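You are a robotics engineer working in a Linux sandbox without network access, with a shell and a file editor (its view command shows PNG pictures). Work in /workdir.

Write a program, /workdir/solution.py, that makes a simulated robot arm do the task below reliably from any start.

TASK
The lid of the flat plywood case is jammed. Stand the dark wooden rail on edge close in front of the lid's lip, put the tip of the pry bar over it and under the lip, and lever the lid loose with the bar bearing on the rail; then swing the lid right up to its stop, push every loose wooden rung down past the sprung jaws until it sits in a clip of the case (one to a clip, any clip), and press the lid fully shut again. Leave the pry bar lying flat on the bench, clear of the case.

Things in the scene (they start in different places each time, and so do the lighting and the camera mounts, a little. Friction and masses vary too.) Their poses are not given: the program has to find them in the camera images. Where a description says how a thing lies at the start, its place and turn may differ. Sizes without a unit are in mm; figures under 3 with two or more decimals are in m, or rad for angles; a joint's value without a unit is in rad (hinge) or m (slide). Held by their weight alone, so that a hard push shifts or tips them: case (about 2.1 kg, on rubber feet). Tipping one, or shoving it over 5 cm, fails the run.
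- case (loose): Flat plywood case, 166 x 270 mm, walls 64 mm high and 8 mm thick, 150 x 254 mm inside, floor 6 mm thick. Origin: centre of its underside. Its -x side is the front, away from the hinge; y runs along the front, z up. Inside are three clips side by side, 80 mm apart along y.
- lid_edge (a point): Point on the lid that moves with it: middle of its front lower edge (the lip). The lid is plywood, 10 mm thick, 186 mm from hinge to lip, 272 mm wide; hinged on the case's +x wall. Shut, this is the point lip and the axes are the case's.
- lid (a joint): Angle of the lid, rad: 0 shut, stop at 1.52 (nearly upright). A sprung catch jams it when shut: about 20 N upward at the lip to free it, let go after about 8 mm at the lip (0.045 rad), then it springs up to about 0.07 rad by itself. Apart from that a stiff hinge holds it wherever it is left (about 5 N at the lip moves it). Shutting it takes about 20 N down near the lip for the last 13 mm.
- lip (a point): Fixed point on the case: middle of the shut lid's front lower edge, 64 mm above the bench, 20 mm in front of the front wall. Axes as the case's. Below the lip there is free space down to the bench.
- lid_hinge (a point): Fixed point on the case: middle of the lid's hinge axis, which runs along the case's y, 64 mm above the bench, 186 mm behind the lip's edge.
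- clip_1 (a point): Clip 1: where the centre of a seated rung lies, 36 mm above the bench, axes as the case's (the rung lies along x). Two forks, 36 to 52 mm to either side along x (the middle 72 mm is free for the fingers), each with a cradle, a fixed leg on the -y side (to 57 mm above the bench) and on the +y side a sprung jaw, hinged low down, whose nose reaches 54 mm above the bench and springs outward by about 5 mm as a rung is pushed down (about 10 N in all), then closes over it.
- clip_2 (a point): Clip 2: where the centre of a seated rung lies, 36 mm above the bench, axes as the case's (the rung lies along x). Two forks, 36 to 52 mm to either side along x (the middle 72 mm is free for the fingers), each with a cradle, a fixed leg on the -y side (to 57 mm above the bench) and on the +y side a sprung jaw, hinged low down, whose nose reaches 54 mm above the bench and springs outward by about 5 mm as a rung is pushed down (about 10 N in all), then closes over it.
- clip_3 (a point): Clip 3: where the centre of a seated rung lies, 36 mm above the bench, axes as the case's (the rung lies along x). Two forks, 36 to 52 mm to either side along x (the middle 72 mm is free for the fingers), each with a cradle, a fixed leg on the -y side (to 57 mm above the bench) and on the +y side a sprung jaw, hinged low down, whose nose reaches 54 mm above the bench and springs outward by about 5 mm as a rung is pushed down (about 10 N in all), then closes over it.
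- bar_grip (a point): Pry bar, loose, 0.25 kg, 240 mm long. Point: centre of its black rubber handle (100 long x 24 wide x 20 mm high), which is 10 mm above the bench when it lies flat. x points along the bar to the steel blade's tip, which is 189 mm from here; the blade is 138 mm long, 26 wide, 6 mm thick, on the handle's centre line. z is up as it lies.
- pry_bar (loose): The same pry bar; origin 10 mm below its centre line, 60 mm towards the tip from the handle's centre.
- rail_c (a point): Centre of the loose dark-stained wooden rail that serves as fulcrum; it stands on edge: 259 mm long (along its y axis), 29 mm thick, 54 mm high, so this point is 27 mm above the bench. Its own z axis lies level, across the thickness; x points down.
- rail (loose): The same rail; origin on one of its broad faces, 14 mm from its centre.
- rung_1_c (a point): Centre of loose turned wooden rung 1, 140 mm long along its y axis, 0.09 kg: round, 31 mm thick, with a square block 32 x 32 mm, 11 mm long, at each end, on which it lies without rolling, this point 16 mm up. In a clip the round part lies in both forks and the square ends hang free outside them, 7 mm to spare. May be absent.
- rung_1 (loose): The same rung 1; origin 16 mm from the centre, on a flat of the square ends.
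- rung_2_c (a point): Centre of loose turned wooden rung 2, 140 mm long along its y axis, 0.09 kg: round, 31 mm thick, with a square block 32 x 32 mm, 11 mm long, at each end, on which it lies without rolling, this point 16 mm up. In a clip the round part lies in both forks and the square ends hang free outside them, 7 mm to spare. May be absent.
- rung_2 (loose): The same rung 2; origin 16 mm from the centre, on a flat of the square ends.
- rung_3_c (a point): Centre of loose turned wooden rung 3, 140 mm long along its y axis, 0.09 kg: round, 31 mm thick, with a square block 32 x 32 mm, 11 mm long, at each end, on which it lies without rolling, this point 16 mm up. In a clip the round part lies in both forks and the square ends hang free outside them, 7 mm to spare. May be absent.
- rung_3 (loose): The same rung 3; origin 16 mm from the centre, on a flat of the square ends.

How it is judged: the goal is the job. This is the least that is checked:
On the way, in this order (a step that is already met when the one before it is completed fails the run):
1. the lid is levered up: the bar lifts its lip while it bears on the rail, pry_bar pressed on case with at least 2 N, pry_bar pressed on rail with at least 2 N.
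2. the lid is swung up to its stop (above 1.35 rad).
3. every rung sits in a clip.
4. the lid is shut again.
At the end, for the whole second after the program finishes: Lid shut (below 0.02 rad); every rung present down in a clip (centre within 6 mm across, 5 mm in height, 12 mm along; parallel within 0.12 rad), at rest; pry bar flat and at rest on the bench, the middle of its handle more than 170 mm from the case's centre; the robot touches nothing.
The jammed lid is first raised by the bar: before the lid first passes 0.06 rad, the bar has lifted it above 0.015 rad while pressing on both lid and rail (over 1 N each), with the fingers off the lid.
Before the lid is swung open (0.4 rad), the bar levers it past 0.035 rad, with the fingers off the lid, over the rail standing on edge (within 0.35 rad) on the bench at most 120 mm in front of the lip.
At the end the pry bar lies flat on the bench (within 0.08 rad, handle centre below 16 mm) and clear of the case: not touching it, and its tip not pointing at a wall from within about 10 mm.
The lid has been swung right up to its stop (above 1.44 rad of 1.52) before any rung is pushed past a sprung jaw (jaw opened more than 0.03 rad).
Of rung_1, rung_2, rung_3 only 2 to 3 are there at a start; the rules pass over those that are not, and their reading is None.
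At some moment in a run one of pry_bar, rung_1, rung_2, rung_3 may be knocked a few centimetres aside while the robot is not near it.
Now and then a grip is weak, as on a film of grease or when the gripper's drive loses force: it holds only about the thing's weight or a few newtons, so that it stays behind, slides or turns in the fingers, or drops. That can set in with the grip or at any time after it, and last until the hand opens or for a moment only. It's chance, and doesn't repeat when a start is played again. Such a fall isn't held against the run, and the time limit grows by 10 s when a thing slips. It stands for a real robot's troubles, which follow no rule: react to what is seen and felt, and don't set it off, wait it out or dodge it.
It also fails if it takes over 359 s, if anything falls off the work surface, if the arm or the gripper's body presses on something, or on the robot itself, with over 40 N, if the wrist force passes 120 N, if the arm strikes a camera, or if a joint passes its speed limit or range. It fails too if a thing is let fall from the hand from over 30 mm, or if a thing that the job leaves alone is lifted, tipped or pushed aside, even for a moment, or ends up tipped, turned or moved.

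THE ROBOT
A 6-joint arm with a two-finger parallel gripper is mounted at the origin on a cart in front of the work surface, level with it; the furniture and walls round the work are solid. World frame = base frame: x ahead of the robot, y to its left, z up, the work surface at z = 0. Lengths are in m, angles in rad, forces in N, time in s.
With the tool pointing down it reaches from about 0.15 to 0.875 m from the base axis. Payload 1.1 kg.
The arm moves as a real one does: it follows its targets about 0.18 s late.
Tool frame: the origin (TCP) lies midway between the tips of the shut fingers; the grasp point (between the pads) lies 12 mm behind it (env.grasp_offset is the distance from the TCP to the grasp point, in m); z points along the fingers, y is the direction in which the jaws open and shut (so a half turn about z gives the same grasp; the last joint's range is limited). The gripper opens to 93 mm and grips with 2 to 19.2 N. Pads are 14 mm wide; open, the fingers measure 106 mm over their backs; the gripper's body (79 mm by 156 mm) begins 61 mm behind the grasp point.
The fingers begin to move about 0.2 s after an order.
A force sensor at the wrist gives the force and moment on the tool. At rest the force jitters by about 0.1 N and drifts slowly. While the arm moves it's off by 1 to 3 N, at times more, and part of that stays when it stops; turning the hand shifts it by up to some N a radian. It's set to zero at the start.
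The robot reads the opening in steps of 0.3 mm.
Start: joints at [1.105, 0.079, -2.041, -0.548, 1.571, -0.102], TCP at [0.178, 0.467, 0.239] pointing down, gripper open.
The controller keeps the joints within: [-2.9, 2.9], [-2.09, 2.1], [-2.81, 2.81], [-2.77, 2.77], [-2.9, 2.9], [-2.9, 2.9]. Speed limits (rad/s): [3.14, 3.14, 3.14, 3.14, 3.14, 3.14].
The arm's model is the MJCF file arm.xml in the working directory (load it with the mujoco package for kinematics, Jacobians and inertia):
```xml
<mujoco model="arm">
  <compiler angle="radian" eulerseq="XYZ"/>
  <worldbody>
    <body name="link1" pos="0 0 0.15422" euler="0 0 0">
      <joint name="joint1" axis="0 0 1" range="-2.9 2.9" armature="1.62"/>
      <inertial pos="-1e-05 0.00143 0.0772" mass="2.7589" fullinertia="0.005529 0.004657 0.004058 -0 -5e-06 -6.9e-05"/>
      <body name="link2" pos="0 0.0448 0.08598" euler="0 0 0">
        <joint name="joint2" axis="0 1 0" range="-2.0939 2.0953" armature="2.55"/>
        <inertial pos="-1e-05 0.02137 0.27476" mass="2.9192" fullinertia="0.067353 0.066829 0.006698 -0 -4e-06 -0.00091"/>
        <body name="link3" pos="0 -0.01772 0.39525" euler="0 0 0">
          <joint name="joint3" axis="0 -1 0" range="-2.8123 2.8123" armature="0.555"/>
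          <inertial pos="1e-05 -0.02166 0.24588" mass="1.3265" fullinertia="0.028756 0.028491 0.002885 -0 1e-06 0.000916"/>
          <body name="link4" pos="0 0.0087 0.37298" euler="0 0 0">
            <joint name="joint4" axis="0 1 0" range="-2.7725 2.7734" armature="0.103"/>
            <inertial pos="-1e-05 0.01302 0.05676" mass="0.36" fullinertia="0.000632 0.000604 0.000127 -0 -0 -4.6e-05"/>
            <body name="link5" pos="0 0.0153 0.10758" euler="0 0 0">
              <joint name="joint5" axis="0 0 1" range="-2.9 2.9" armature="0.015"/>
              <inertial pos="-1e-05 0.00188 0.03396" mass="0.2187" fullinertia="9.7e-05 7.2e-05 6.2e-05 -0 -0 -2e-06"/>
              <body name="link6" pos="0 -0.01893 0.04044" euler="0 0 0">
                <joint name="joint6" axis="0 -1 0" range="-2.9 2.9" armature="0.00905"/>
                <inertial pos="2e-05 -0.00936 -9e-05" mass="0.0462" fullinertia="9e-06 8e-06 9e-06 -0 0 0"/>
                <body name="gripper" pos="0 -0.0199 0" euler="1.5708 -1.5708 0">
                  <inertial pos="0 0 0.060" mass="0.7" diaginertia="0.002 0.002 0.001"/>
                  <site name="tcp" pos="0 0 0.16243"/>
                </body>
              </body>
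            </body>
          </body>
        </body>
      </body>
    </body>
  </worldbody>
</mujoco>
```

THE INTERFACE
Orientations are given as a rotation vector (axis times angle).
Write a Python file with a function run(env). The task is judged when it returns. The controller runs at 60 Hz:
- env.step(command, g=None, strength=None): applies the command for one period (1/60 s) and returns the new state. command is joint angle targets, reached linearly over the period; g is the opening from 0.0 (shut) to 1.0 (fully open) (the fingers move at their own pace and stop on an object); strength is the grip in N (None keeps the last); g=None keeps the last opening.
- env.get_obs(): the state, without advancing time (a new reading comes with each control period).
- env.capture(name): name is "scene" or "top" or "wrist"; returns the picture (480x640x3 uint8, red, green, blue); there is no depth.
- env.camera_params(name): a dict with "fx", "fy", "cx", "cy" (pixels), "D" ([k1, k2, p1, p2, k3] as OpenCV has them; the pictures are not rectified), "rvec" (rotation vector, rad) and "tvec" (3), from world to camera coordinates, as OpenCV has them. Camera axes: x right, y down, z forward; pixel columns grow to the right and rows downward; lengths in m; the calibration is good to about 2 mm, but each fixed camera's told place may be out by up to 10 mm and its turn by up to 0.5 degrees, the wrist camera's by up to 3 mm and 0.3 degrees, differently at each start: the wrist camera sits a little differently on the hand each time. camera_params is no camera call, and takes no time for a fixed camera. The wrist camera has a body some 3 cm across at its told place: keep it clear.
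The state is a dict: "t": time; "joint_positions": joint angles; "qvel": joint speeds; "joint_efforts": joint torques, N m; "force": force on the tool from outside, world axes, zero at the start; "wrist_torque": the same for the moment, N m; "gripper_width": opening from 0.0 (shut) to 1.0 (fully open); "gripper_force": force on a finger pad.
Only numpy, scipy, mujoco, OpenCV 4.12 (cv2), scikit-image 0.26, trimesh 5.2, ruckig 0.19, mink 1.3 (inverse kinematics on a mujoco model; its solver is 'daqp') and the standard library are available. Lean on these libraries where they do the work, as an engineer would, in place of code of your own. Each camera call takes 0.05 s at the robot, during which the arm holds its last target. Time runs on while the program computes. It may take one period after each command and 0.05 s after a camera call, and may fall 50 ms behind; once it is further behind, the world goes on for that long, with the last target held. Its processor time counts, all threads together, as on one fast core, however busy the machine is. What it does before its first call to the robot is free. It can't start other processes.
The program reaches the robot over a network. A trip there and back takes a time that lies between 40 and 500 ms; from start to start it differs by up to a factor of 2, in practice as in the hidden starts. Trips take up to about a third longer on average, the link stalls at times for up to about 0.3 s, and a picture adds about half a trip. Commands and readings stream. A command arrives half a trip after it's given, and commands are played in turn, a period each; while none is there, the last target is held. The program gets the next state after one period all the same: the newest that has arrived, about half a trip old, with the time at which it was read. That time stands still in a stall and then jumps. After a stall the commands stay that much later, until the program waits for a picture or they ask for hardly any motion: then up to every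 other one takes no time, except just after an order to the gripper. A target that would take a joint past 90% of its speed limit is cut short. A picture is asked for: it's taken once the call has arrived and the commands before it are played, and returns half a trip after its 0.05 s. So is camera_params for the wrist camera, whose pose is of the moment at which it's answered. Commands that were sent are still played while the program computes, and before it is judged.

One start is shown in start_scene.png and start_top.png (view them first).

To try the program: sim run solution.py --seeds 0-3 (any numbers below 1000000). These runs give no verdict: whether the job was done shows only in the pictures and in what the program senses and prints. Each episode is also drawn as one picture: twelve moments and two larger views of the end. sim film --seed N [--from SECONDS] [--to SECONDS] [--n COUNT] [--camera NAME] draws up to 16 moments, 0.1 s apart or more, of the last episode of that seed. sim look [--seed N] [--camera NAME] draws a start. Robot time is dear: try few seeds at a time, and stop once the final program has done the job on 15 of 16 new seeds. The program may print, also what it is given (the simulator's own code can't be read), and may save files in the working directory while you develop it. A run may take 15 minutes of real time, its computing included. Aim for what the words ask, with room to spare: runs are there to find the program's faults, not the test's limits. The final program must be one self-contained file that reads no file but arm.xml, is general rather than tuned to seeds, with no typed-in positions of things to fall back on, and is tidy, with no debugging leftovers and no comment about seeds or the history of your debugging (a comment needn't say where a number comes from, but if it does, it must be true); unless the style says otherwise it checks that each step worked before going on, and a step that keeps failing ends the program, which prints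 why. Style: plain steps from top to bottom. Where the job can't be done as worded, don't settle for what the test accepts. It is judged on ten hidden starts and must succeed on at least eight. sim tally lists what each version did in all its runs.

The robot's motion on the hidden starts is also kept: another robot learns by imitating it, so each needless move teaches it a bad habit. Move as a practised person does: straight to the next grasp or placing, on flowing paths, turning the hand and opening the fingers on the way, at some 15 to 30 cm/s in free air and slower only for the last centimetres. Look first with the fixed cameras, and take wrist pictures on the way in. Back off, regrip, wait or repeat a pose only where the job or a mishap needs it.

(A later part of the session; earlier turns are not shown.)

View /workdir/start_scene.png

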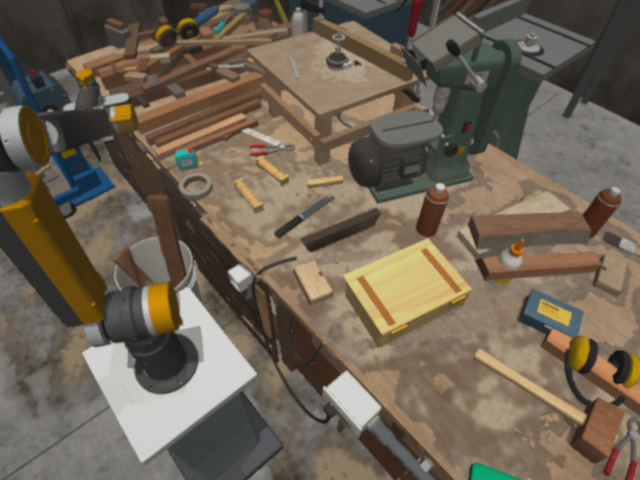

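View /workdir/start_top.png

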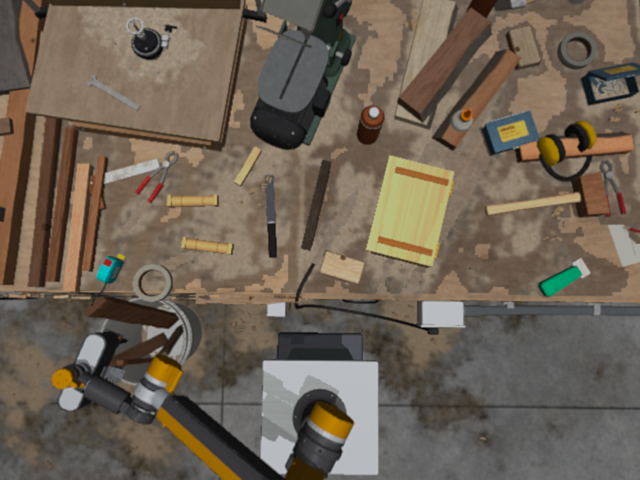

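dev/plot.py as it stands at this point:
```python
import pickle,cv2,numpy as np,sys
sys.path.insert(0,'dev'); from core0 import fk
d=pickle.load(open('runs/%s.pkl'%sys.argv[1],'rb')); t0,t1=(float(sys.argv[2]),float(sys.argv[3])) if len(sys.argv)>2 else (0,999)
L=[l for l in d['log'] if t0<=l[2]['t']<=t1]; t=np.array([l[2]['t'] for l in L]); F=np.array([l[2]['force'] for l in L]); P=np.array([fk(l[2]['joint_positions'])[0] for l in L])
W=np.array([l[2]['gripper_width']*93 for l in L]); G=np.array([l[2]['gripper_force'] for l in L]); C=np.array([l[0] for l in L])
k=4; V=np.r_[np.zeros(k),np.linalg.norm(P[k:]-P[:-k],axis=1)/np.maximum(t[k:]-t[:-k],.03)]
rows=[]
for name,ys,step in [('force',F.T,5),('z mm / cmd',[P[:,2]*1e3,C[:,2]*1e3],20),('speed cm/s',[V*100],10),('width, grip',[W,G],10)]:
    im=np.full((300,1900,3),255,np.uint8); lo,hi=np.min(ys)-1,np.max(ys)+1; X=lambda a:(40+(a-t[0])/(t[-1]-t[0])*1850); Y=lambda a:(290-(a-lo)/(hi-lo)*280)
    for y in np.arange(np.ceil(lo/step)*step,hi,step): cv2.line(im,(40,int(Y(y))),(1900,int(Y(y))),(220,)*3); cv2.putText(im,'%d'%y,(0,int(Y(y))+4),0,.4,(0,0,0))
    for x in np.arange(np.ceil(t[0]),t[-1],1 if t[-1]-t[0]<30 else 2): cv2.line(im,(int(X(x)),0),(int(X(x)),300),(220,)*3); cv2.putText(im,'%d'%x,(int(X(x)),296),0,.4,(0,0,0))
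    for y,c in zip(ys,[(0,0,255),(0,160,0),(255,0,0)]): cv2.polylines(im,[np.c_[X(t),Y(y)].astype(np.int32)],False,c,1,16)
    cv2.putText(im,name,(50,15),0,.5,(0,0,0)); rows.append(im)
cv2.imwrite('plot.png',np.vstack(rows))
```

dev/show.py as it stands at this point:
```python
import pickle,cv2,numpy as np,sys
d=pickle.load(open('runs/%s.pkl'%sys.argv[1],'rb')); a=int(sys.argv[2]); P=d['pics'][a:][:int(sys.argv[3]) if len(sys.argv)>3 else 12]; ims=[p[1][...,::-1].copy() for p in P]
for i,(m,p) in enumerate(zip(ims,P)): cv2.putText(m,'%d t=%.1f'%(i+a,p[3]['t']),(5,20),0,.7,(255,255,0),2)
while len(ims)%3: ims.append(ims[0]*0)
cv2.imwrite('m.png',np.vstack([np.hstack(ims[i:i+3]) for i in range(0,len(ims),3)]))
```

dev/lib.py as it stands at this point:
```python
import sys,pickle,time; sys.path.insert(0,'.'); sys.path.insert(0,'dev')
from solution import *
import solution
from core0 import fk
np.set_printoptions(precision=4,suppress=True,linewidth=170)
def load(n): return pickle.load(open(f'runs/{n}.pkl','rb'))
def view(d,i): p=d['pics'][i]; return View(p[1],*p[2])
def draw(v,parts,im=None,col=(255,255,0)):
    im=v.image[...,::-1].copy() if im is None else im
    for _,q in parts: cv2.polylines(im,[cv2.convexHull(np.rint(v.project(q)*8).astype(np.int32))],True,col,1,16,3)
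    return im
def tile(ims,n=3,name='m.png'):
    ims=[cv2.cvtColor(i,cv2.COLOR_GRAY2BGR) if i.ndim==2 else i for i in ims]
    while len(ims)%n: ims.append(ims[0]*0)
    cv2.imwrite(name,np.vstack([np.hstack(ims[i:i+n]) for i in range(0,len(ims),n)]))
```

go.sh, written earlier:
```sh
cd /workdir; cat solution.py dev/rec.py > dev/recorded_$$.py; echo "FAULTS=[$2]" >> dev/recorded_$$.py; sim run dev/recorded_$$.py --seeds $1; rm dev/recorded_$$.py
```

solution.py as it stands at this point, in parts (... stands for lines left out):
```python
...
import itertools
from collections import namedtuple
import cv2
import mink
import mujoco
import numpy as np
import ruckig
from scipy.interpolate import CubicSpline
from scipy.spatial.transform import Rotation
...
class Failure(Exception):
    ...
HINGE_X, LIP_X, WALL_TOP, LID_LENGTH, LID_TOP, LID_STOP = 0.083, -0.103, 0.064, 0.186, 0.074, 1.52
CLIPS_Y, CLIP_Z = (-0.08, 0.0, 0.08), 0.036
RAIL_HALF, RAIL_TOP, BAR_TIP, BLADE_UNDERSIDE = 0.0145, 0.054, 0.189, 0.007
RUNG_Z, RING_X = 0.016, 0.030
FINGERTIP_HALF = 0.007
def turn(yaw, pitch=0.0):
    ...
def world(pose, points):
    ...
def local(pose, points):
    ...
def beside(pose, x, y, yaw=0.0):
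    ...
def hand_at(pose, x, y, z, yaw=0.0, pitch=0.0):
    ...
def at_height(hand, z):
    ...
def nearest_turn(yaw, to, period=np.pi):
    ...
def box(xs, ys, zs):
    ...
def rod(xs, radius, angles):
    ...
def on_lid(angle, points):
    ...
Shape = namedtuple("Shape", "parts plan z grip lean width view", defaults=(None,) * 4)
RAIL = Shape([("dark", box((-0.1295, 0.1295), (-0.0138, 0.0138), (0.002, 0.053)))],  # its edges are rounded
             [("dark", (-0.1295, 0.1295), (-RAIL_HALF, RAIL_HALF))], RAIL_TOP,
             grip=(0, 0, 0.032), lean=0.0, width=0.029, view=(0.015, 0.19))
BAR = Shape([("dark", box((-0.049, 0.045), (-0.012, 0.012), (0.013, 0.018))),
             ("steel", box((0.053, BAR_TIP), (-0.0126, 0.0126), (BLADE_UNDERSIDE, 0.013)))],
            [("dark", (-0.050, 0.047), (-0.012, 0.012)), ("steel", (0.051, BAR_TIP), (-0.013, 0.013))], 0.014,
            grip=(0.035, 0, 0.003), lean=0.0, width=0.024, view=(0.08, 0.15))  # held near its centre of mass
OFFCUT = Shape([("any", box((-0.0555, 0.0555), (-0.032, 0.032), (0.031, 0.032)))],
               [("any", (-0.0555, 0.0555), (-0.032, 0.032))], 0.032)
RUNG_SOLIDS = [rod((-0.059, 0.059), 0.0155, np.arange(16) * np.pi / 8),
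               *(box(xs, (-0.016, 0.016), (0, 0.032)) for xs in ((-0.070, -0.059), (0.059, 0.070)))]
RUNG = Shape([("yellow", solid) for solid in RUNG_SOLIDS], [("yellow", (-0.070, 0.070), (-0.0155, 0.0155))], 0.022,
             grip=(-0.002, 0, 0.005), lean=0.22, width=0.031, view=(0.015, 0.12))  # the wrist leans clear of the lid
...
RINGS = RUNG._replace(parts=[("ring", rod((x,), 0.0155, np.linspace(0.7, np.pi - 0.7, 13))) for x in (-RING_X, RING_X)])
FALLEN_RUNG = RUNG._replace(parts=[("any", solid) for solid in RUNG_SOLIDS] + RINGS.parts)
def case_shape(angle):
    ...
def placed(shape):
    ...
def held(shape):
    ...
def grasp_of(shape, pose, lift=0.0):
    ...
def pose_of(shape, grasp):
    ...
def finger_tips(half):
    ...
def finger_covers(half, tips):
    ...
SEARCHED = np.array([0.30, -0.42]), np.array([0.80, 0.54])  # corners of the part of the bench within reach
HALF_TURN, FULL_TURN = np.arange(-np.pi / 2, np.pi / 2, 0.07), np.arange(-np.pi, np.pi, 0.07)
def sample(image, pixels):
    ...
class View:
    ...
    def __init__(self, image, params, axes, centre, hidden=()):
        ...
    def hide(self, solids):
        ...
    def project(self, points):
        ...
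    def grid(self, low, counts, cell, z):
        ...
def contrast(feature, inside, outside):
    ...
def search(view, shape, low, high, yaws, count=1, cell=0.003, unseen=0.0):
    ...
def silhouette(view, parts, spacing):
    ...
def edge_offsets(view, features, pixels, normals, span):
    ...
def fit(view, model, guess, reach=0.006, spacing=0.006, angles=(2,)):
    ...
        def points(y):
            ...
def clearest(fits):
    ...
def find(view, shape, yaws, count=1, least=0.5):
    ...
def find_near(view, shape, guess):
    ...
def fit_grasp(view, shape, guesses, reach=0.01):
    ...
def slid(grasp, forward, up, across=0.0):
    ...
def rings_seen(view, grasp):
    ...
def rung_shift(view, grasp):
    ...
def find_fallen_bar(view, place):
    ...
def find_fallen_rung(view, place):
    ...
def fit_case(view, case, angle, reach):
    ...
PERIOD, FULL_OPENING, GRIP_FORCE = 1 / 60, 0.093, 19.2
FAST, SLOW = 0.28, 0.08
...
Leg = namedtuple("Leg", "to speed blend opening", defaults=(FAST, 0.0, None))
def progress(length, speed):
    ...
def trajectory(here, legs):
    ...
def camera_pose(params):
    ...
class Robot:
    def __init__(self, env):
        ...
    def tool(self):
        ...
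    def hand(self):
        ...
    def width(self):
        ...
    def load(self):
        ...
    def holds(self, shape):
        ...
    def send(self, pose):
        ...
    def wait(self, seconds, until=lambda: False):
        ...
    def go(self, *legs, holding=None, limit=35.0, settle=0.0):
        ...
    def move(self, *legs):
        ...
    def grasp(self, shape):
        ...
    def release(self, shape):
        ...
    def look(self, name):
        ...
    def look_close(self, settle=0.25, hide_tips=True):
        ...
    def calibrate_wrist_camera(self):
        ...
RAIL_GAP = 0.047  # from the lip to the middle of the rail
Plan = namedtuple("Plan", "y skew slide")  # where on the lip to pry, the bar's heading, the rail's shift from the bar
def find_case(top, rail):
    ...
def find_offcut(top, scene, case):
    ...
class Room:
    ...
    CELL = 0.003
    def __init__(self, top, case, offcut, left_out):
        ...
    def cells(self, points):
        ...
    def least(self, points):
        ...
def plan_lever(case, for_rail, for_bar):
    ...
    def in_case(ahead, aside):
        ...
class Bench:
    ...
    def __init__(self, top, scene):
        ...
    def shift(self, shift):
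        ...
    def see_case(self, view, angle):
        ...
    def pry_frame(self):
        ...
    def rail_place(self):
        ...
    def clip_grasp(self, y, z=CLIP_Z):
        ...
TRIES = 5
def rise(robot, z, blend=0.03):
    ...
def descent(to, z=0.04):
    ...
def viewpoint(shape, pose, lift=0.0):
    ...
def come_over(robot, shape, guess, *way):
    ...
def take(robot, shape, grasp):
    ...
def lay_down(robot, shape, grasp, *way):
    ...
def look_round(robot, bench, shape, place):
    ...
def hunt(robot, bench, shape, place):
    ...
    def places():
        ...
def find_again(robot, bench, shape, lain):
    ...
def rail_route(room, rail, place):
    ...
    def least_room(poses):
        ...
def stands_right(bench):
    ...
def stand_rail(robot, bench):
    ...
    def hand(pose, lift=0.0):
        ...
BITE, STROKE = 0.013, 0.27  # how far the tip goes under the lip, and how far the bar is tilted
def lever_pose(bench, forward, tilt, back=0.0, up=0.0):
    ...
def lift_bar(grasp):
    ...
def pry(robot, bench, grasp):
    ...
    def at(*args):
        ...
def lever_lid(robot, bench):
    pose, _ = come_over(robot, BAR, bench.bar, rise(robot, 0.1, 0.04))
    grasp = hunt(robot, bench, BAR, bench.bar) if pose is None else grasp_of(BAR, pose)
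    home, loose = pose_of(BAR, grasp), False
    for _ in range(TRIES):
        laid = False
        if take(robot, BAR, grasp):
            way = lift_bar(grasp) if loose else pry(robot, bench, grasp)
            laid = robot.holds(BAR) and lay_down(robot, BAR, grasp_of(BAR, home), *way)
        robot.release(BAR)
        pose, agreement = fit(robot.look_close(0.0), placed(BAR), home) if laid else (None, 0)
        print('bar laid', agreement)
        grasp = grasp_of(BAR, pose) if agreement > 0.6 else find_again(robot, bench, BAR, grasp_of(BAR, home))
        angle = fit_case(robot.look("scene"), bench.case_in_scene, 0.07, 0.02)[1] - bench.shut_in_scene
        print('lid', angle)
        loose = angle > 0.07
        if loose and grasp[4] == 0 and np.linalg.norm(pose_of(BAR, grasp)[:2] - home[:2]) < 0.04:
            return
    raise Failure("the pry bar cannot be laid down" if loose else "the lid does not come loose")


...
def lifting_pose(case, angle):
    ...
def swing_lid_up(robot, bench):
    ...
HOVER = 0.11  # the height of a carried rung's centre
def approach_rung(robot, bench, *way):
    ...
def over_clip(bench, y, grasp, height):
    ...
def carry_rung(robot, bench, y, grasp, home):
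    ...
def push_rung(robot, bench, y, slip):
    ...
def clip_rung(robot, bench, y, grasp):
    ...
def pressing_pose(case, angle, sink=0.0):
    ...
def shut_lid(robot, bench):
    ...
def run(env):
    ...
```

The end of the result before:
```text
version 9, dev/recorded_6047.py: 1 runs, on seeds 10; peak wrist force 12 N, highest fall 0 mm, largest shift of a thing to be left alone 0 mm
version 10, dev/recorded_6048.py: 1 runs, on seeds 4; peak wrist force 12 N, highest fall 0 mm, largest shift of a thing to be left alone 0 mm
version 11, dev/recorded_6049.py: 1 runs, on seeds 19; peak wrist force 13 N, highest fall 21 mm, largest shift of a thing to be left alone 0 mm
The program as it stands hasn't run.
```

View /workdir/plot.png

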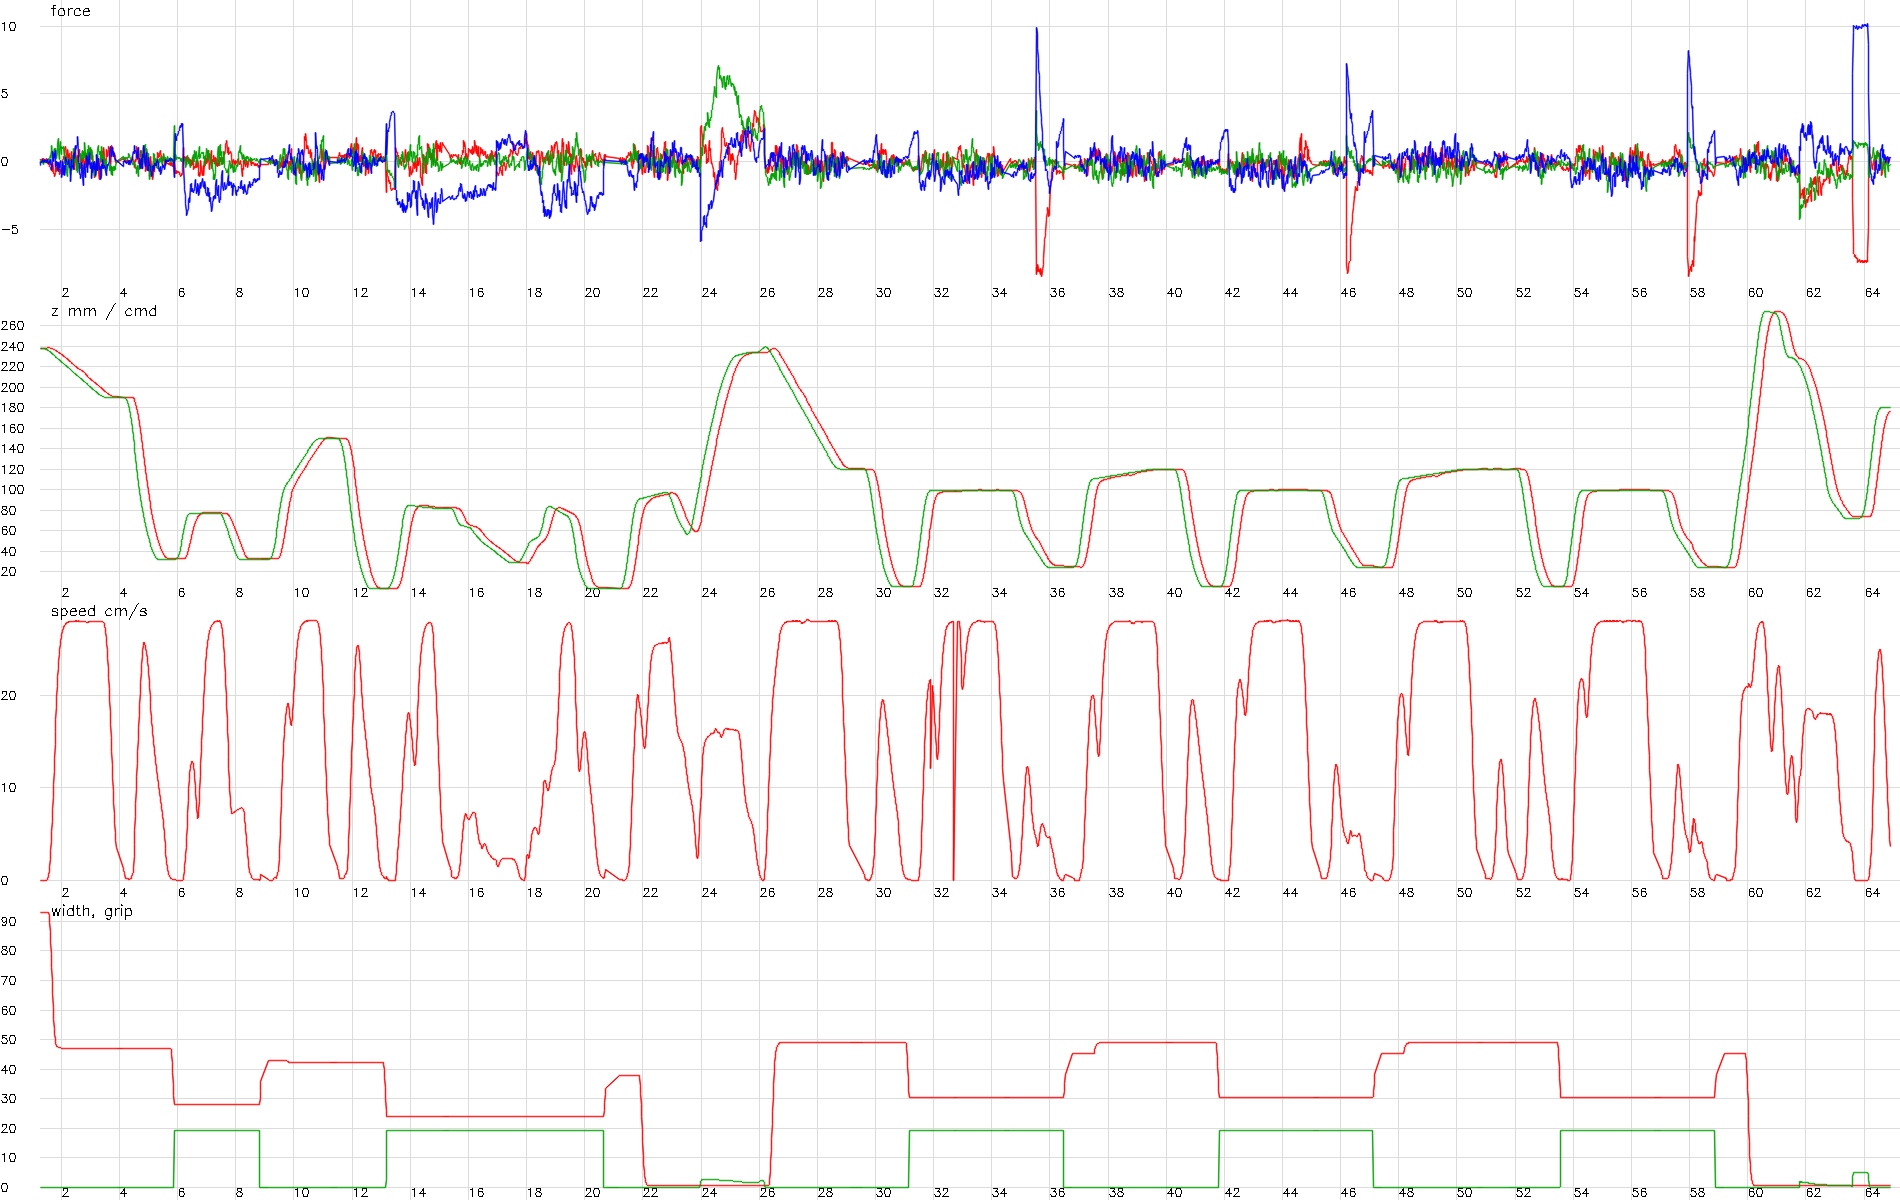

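```bash
cd /workdir && sed -i 's/loose = angle > 0.07/loose = angle > 0.06/' solution.py
sh dev/go.sh 5 "('stand_rail',1,5.2,'weak'),('carry_rung',1,2.3,'drop')" > o1.txt 2>&1 &
sh dev/go.sh 6 "('pry',1,2.9,'drop'),('carry_rung',2,1.9,'drop')" > o2.txt 2>&1 &
sh dev/go.sh 7 "('pry',1,0.9,'weak'),('carry_rung',1,1.0,'weak')" > o3.txt 2>&1 &
wait; tail -n 60 o1.txt o2.txt o3.txt;  sim tally | tail -4
```

```text
==> o1.txt <==
seed 5: ran (70.93 s, 0.56 s of it while the program computed)
  peaks (forces smoothed over 0.04 s; joint_speed as a share of its limit): {'wrist_N': 18.19, 'joint_speed': 0.55}
  printed:
    1.5 Plan(y=np.float64(0.0), skew=np.float64(0.0), slide=np.float64(0.0)) [ 0.5673 -0.1772 -1.6828] 2
    7.0 INJECT stand_rail weak
    8.4 rail [0.     0.0003 0.0004] 0.9969166564941406
    8.4 case [-0.0001 -0.0012 -0.0009] 1.0
    14.8 bar slip [ 0.0002 -0.0026 -0.0375]
    20.6 bar laid 0.9061823977364434
    21.0 lid 0.10294287917620351
    29.3 lid 1.50796685270339
    33.2 INJECT carry_rung drop
    34.3 rung slip None
    34.3 seat None
    37.3 found [ 0.4912 -0.1444  0.0615  1.3831  0.22  ] [ 0.0015  0.0253  0.0365 -0.0655  0.    ]
    40.4 rung slip [-0.0191 -0.017   0.003 ]
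    44.3 seat None
    45.9 found [0.4119 0.3589 0.005  1.1459 0.22  ] [-0.0778  0.5286 -0.02   -0.3027  0.    ]
    50.8 rung slip [0.0006 0.0002 0.0001]
    50.8 case [-0.0018 -0.0006  0.0089] 1.0
    53.1 seat [-0.001  -0.0008  0.0004  0.      0.    ]
    61.2 rung slip [-0.0014 -0.0001  0.0001]
    61.2 case [-0.0007  0.0005  0.0007] 1.0
    63.5 seat [ 0.0009 -0.0003  0.0005  0.      0.    ]
    68.1 pressed 0.07373494162861075 [-7.7101 -0.0394 10.2885]
    69.5 lid -0.0038553907691397165
    69.5 Done: 2 rungs are clipped in and the lid is shut.
    saved runs/34790.pkl
seed 5 drawn, picture: /workdir/pics/film_16_5.png
1 run

==> o2.txt <==
seed 6: stopped at 46.12 s: the arm or the gripper's body pressed on something with over 40 N (gripper body/arm wrist3 on router_table_c0) (46.12 s, 1.03 s of it while the program computed)
  peaks (forces smoothed over 0.04 s; joint_speed as a share of its limit): {'wrist_N': 41.62, 'joint_speed': 0.52}
  printed:
    1.5 Plan(y=np.float64(0.0), skew=np.float64(0.0), slide=np.float64(0.0)) [ 0.557  -0.3098 -1.628 ] 2
    8.6 rail [ 0.      0.0003 -0.0008] 1.0
    8.6 case [ 0.0001  0.0015 -0.0074] 1.0
    15.1 bar slip [-0.0002 -0.0016 -0.0228]
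    15.8 INJECT pry drop
    17.2 bar laid 0
    20.5 lid 0.0984953229140503
    25.6 bar laid 0.9080729577276442
    25.9 lid 0.09772373953923016
    34.4 lid 1.5042855411010623
    39.8 rung slip [ 0.0003 -0.0001  0.0002]
    39.8 case [-0.0014  0.0025 -0.0009] 1.0
    41.9 seat [ 0.0008 -0.0004  0.0004  0.      0.    ]
    saved runs/34248.pkl
seed 6 drawn, picture: /workdir/pics/film_18_6.png
1 run

==> o3.txt <==
seed 7: ran (59.43 s, 0.44 s of it while the program computed)
  peaks (forces smoothed over 0.04 s; joint_speed as a share of its limit): {'wrist_N': 14.69, 'joint_speed': 0.53}
  printed:
    1.4 Plan(y=np.float64(0.0), skew=np.float64(0.0), slide=np.float64(0.0)) [ 0.5227 -0.2637 -1.7044] 2
    8.7 rail [ 0.      0.0004 -0.0001] 1.0
    8.7 case [ 0.0003  0.0021 -0.0036] 1.0
    13.8 INJECT pry weak
    15.6 bar slip [ 0.0005 -0.0023 -0.0213]
    21.5 bar laid 0.9154447913169861
    21.8 lid 0.09300209673450915
    30.5 lid 1.5068961486628558
    33.1 INJECT carry_rung weak
    35.8 rung slip [ 0.0002 -0.0003  0.0003]
    35.8 case [0.0011 0.0026 0.0001] 0.999893115883443
    38.1 seat [-0.0026  0.0004  0.0153  0.      0.    ]
    40.6 seat [ 0.0002 -0.0007 -0.0001  0.      0.    ]
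    49.7 rung slip [-0.0012 -0.0008  0.0003]
    49.7 case [-0.001   0.0002  0.0007] 1.0
    52.0 seat [ 0.0004 -0.0001 -0.0001  0.      0.    ]
    56.5 pressed 0.07372930055419444 [-7.4058  1.7057 10.3902]
    58.0 lid -0.005109529733479071
    58.0 Done: 2 rungs are clipped in and the lid is shut.
    saved runs/34629.pkl
seed 7 drawn, picture: /workdir/pics/film_17_7.png
1 run
version 12, dev/recorded_6184.py: 1 runs, on seeds 6; peak wrist force 42 N, highest fall 4 mm, largest shift of a thing to be left alone 92 mm
version 13, dev/recorded_6185.py: 1 runs, on seeds 7; peak wrist force 15 N, highest fall 0 mm, largest shift of a thing to be left alone 0 mm
version 14, dev/recorded_6183.py: 1 runs, on seeds 5; peak wrist force 18 N, highest fall 15 mm, largest shift of a thing to be left alone 0 mm
The program as it stands hasn't run.
```

View /workdir/pics/film_18_6.png

```bash
cd /workdir && python dev/plot.py 34248; python dev/show.py 34248 1 18; python - <<'E'
import sys; sys.path.insert(0,'dev')
from lib import *
d=load(34248)
for l in d['log'][-130::8]: print(round(l[2]['t'],2),l[0],l[2]['force'],l[2]['gripper_width']*93)
E
```

View /workdir/m.png

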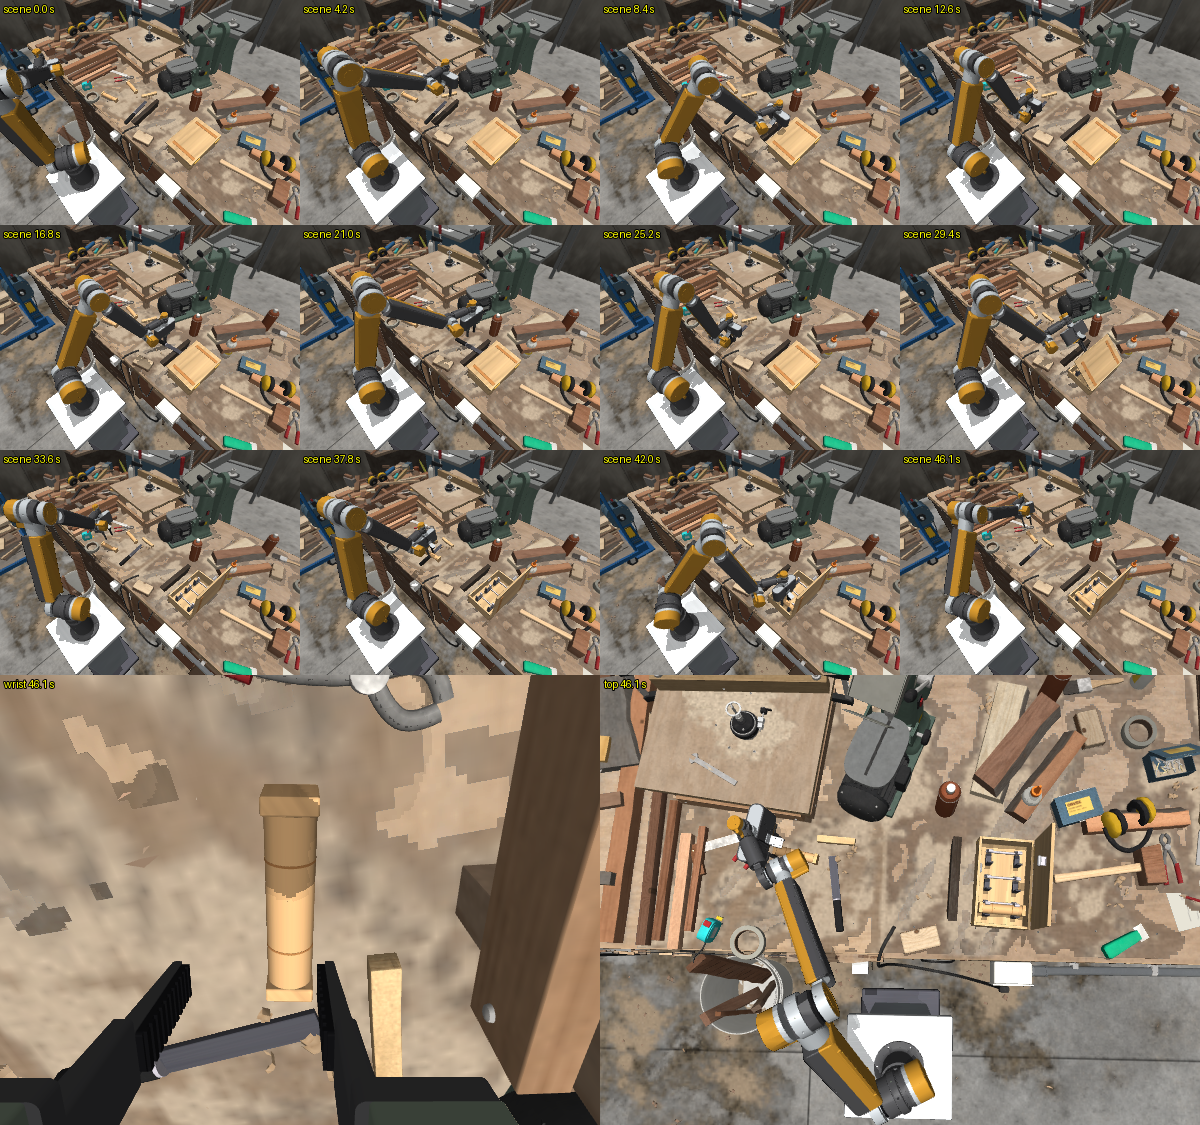

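```text
43.59 [ 0.5451 -0.0156  0.1144  1.4442  0.22  ] [ 0.0436  0.1108 -0.4686] 48.99977448453609
43.59 [0.5541 0.0207 0.1149 1.4365 0.22  ] [ 0.0436  0.1108 -0.4686] 48.99977448453609
43.9 [0.5631 0.0569 0.1155 1.4289 0.22  ] [-0.4121 -0.3794 -0.0331] 48.99977448453609
44.03 [0.572  0.0931 0.116  1.4212 0.22  ] [-0.1622 -0.9068 -0.0845] 48.99977448453609
44.16 [0.581  0.1293 0.1166 1.4135 0.22  ] [ 0.1215 -0.6971  0.8522] 48.99977448453609
44.3 [0.59   0.1656 0.1171 1.4059 0.22  ] [ 0.5772  0.4317 -0.8502] 48.99977448453609
44.43 [0.599  0.2018 0.1177 1.3982 0.22  ] [-0.0433  1.1289  0.2623] 48.99977448453609
44.57 [0.608  0.238  0.1183 1.3906 0.22  ] [-1.0571  0.5994 -0.7261] 48.99977448453609
44.7 [0.617  0.2743 0.1188 1.3829 0.22  ] [-0.3856 -0.1953 -1.2651] 48.99977448453609
44.83 [0.626  0.3103 0.1194 1.3753 0.22  ] [ 0.5236 -0.6063 -0.771 ] 48.99977448453609
44.97 [0.6331 0.3389 0.1198 1.3693 0.22  ] [-1.005  -0.5077 -0.548 ] 48.99977448453609
45.09 [0.6361 0.3511 0.12   1.3667 0.22  ] [-0.7422 -0.5498 -0.4299] 48.99977448453609
45.23 [0.6364 0.3521 0.12   1.3665 0.22  ] [-16.1449  -1.935    1.0039] 48.99977448453609
45.37 [0.6364 0.3521 0.12   1.3665 0.22  ] [-29.0824  -2.8286   0.7927] 48.99977448453609
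45.76 [0.6364 0.3521 0.1199 1.3664 0.22  ] [-33.8974  -3.6577   1.9476] 48.99977448453609
45.89 [0.6361 0.3499 0.1132 1.3651 0.22  ] [-34.3076  -4.044    1.7377] 48.99977448453609
46.02 [0.6351 0.3429 0.0917 1.3606 0.22  ] [-37.2408  -4.4654   3.436 ] 48.99977448453609
```

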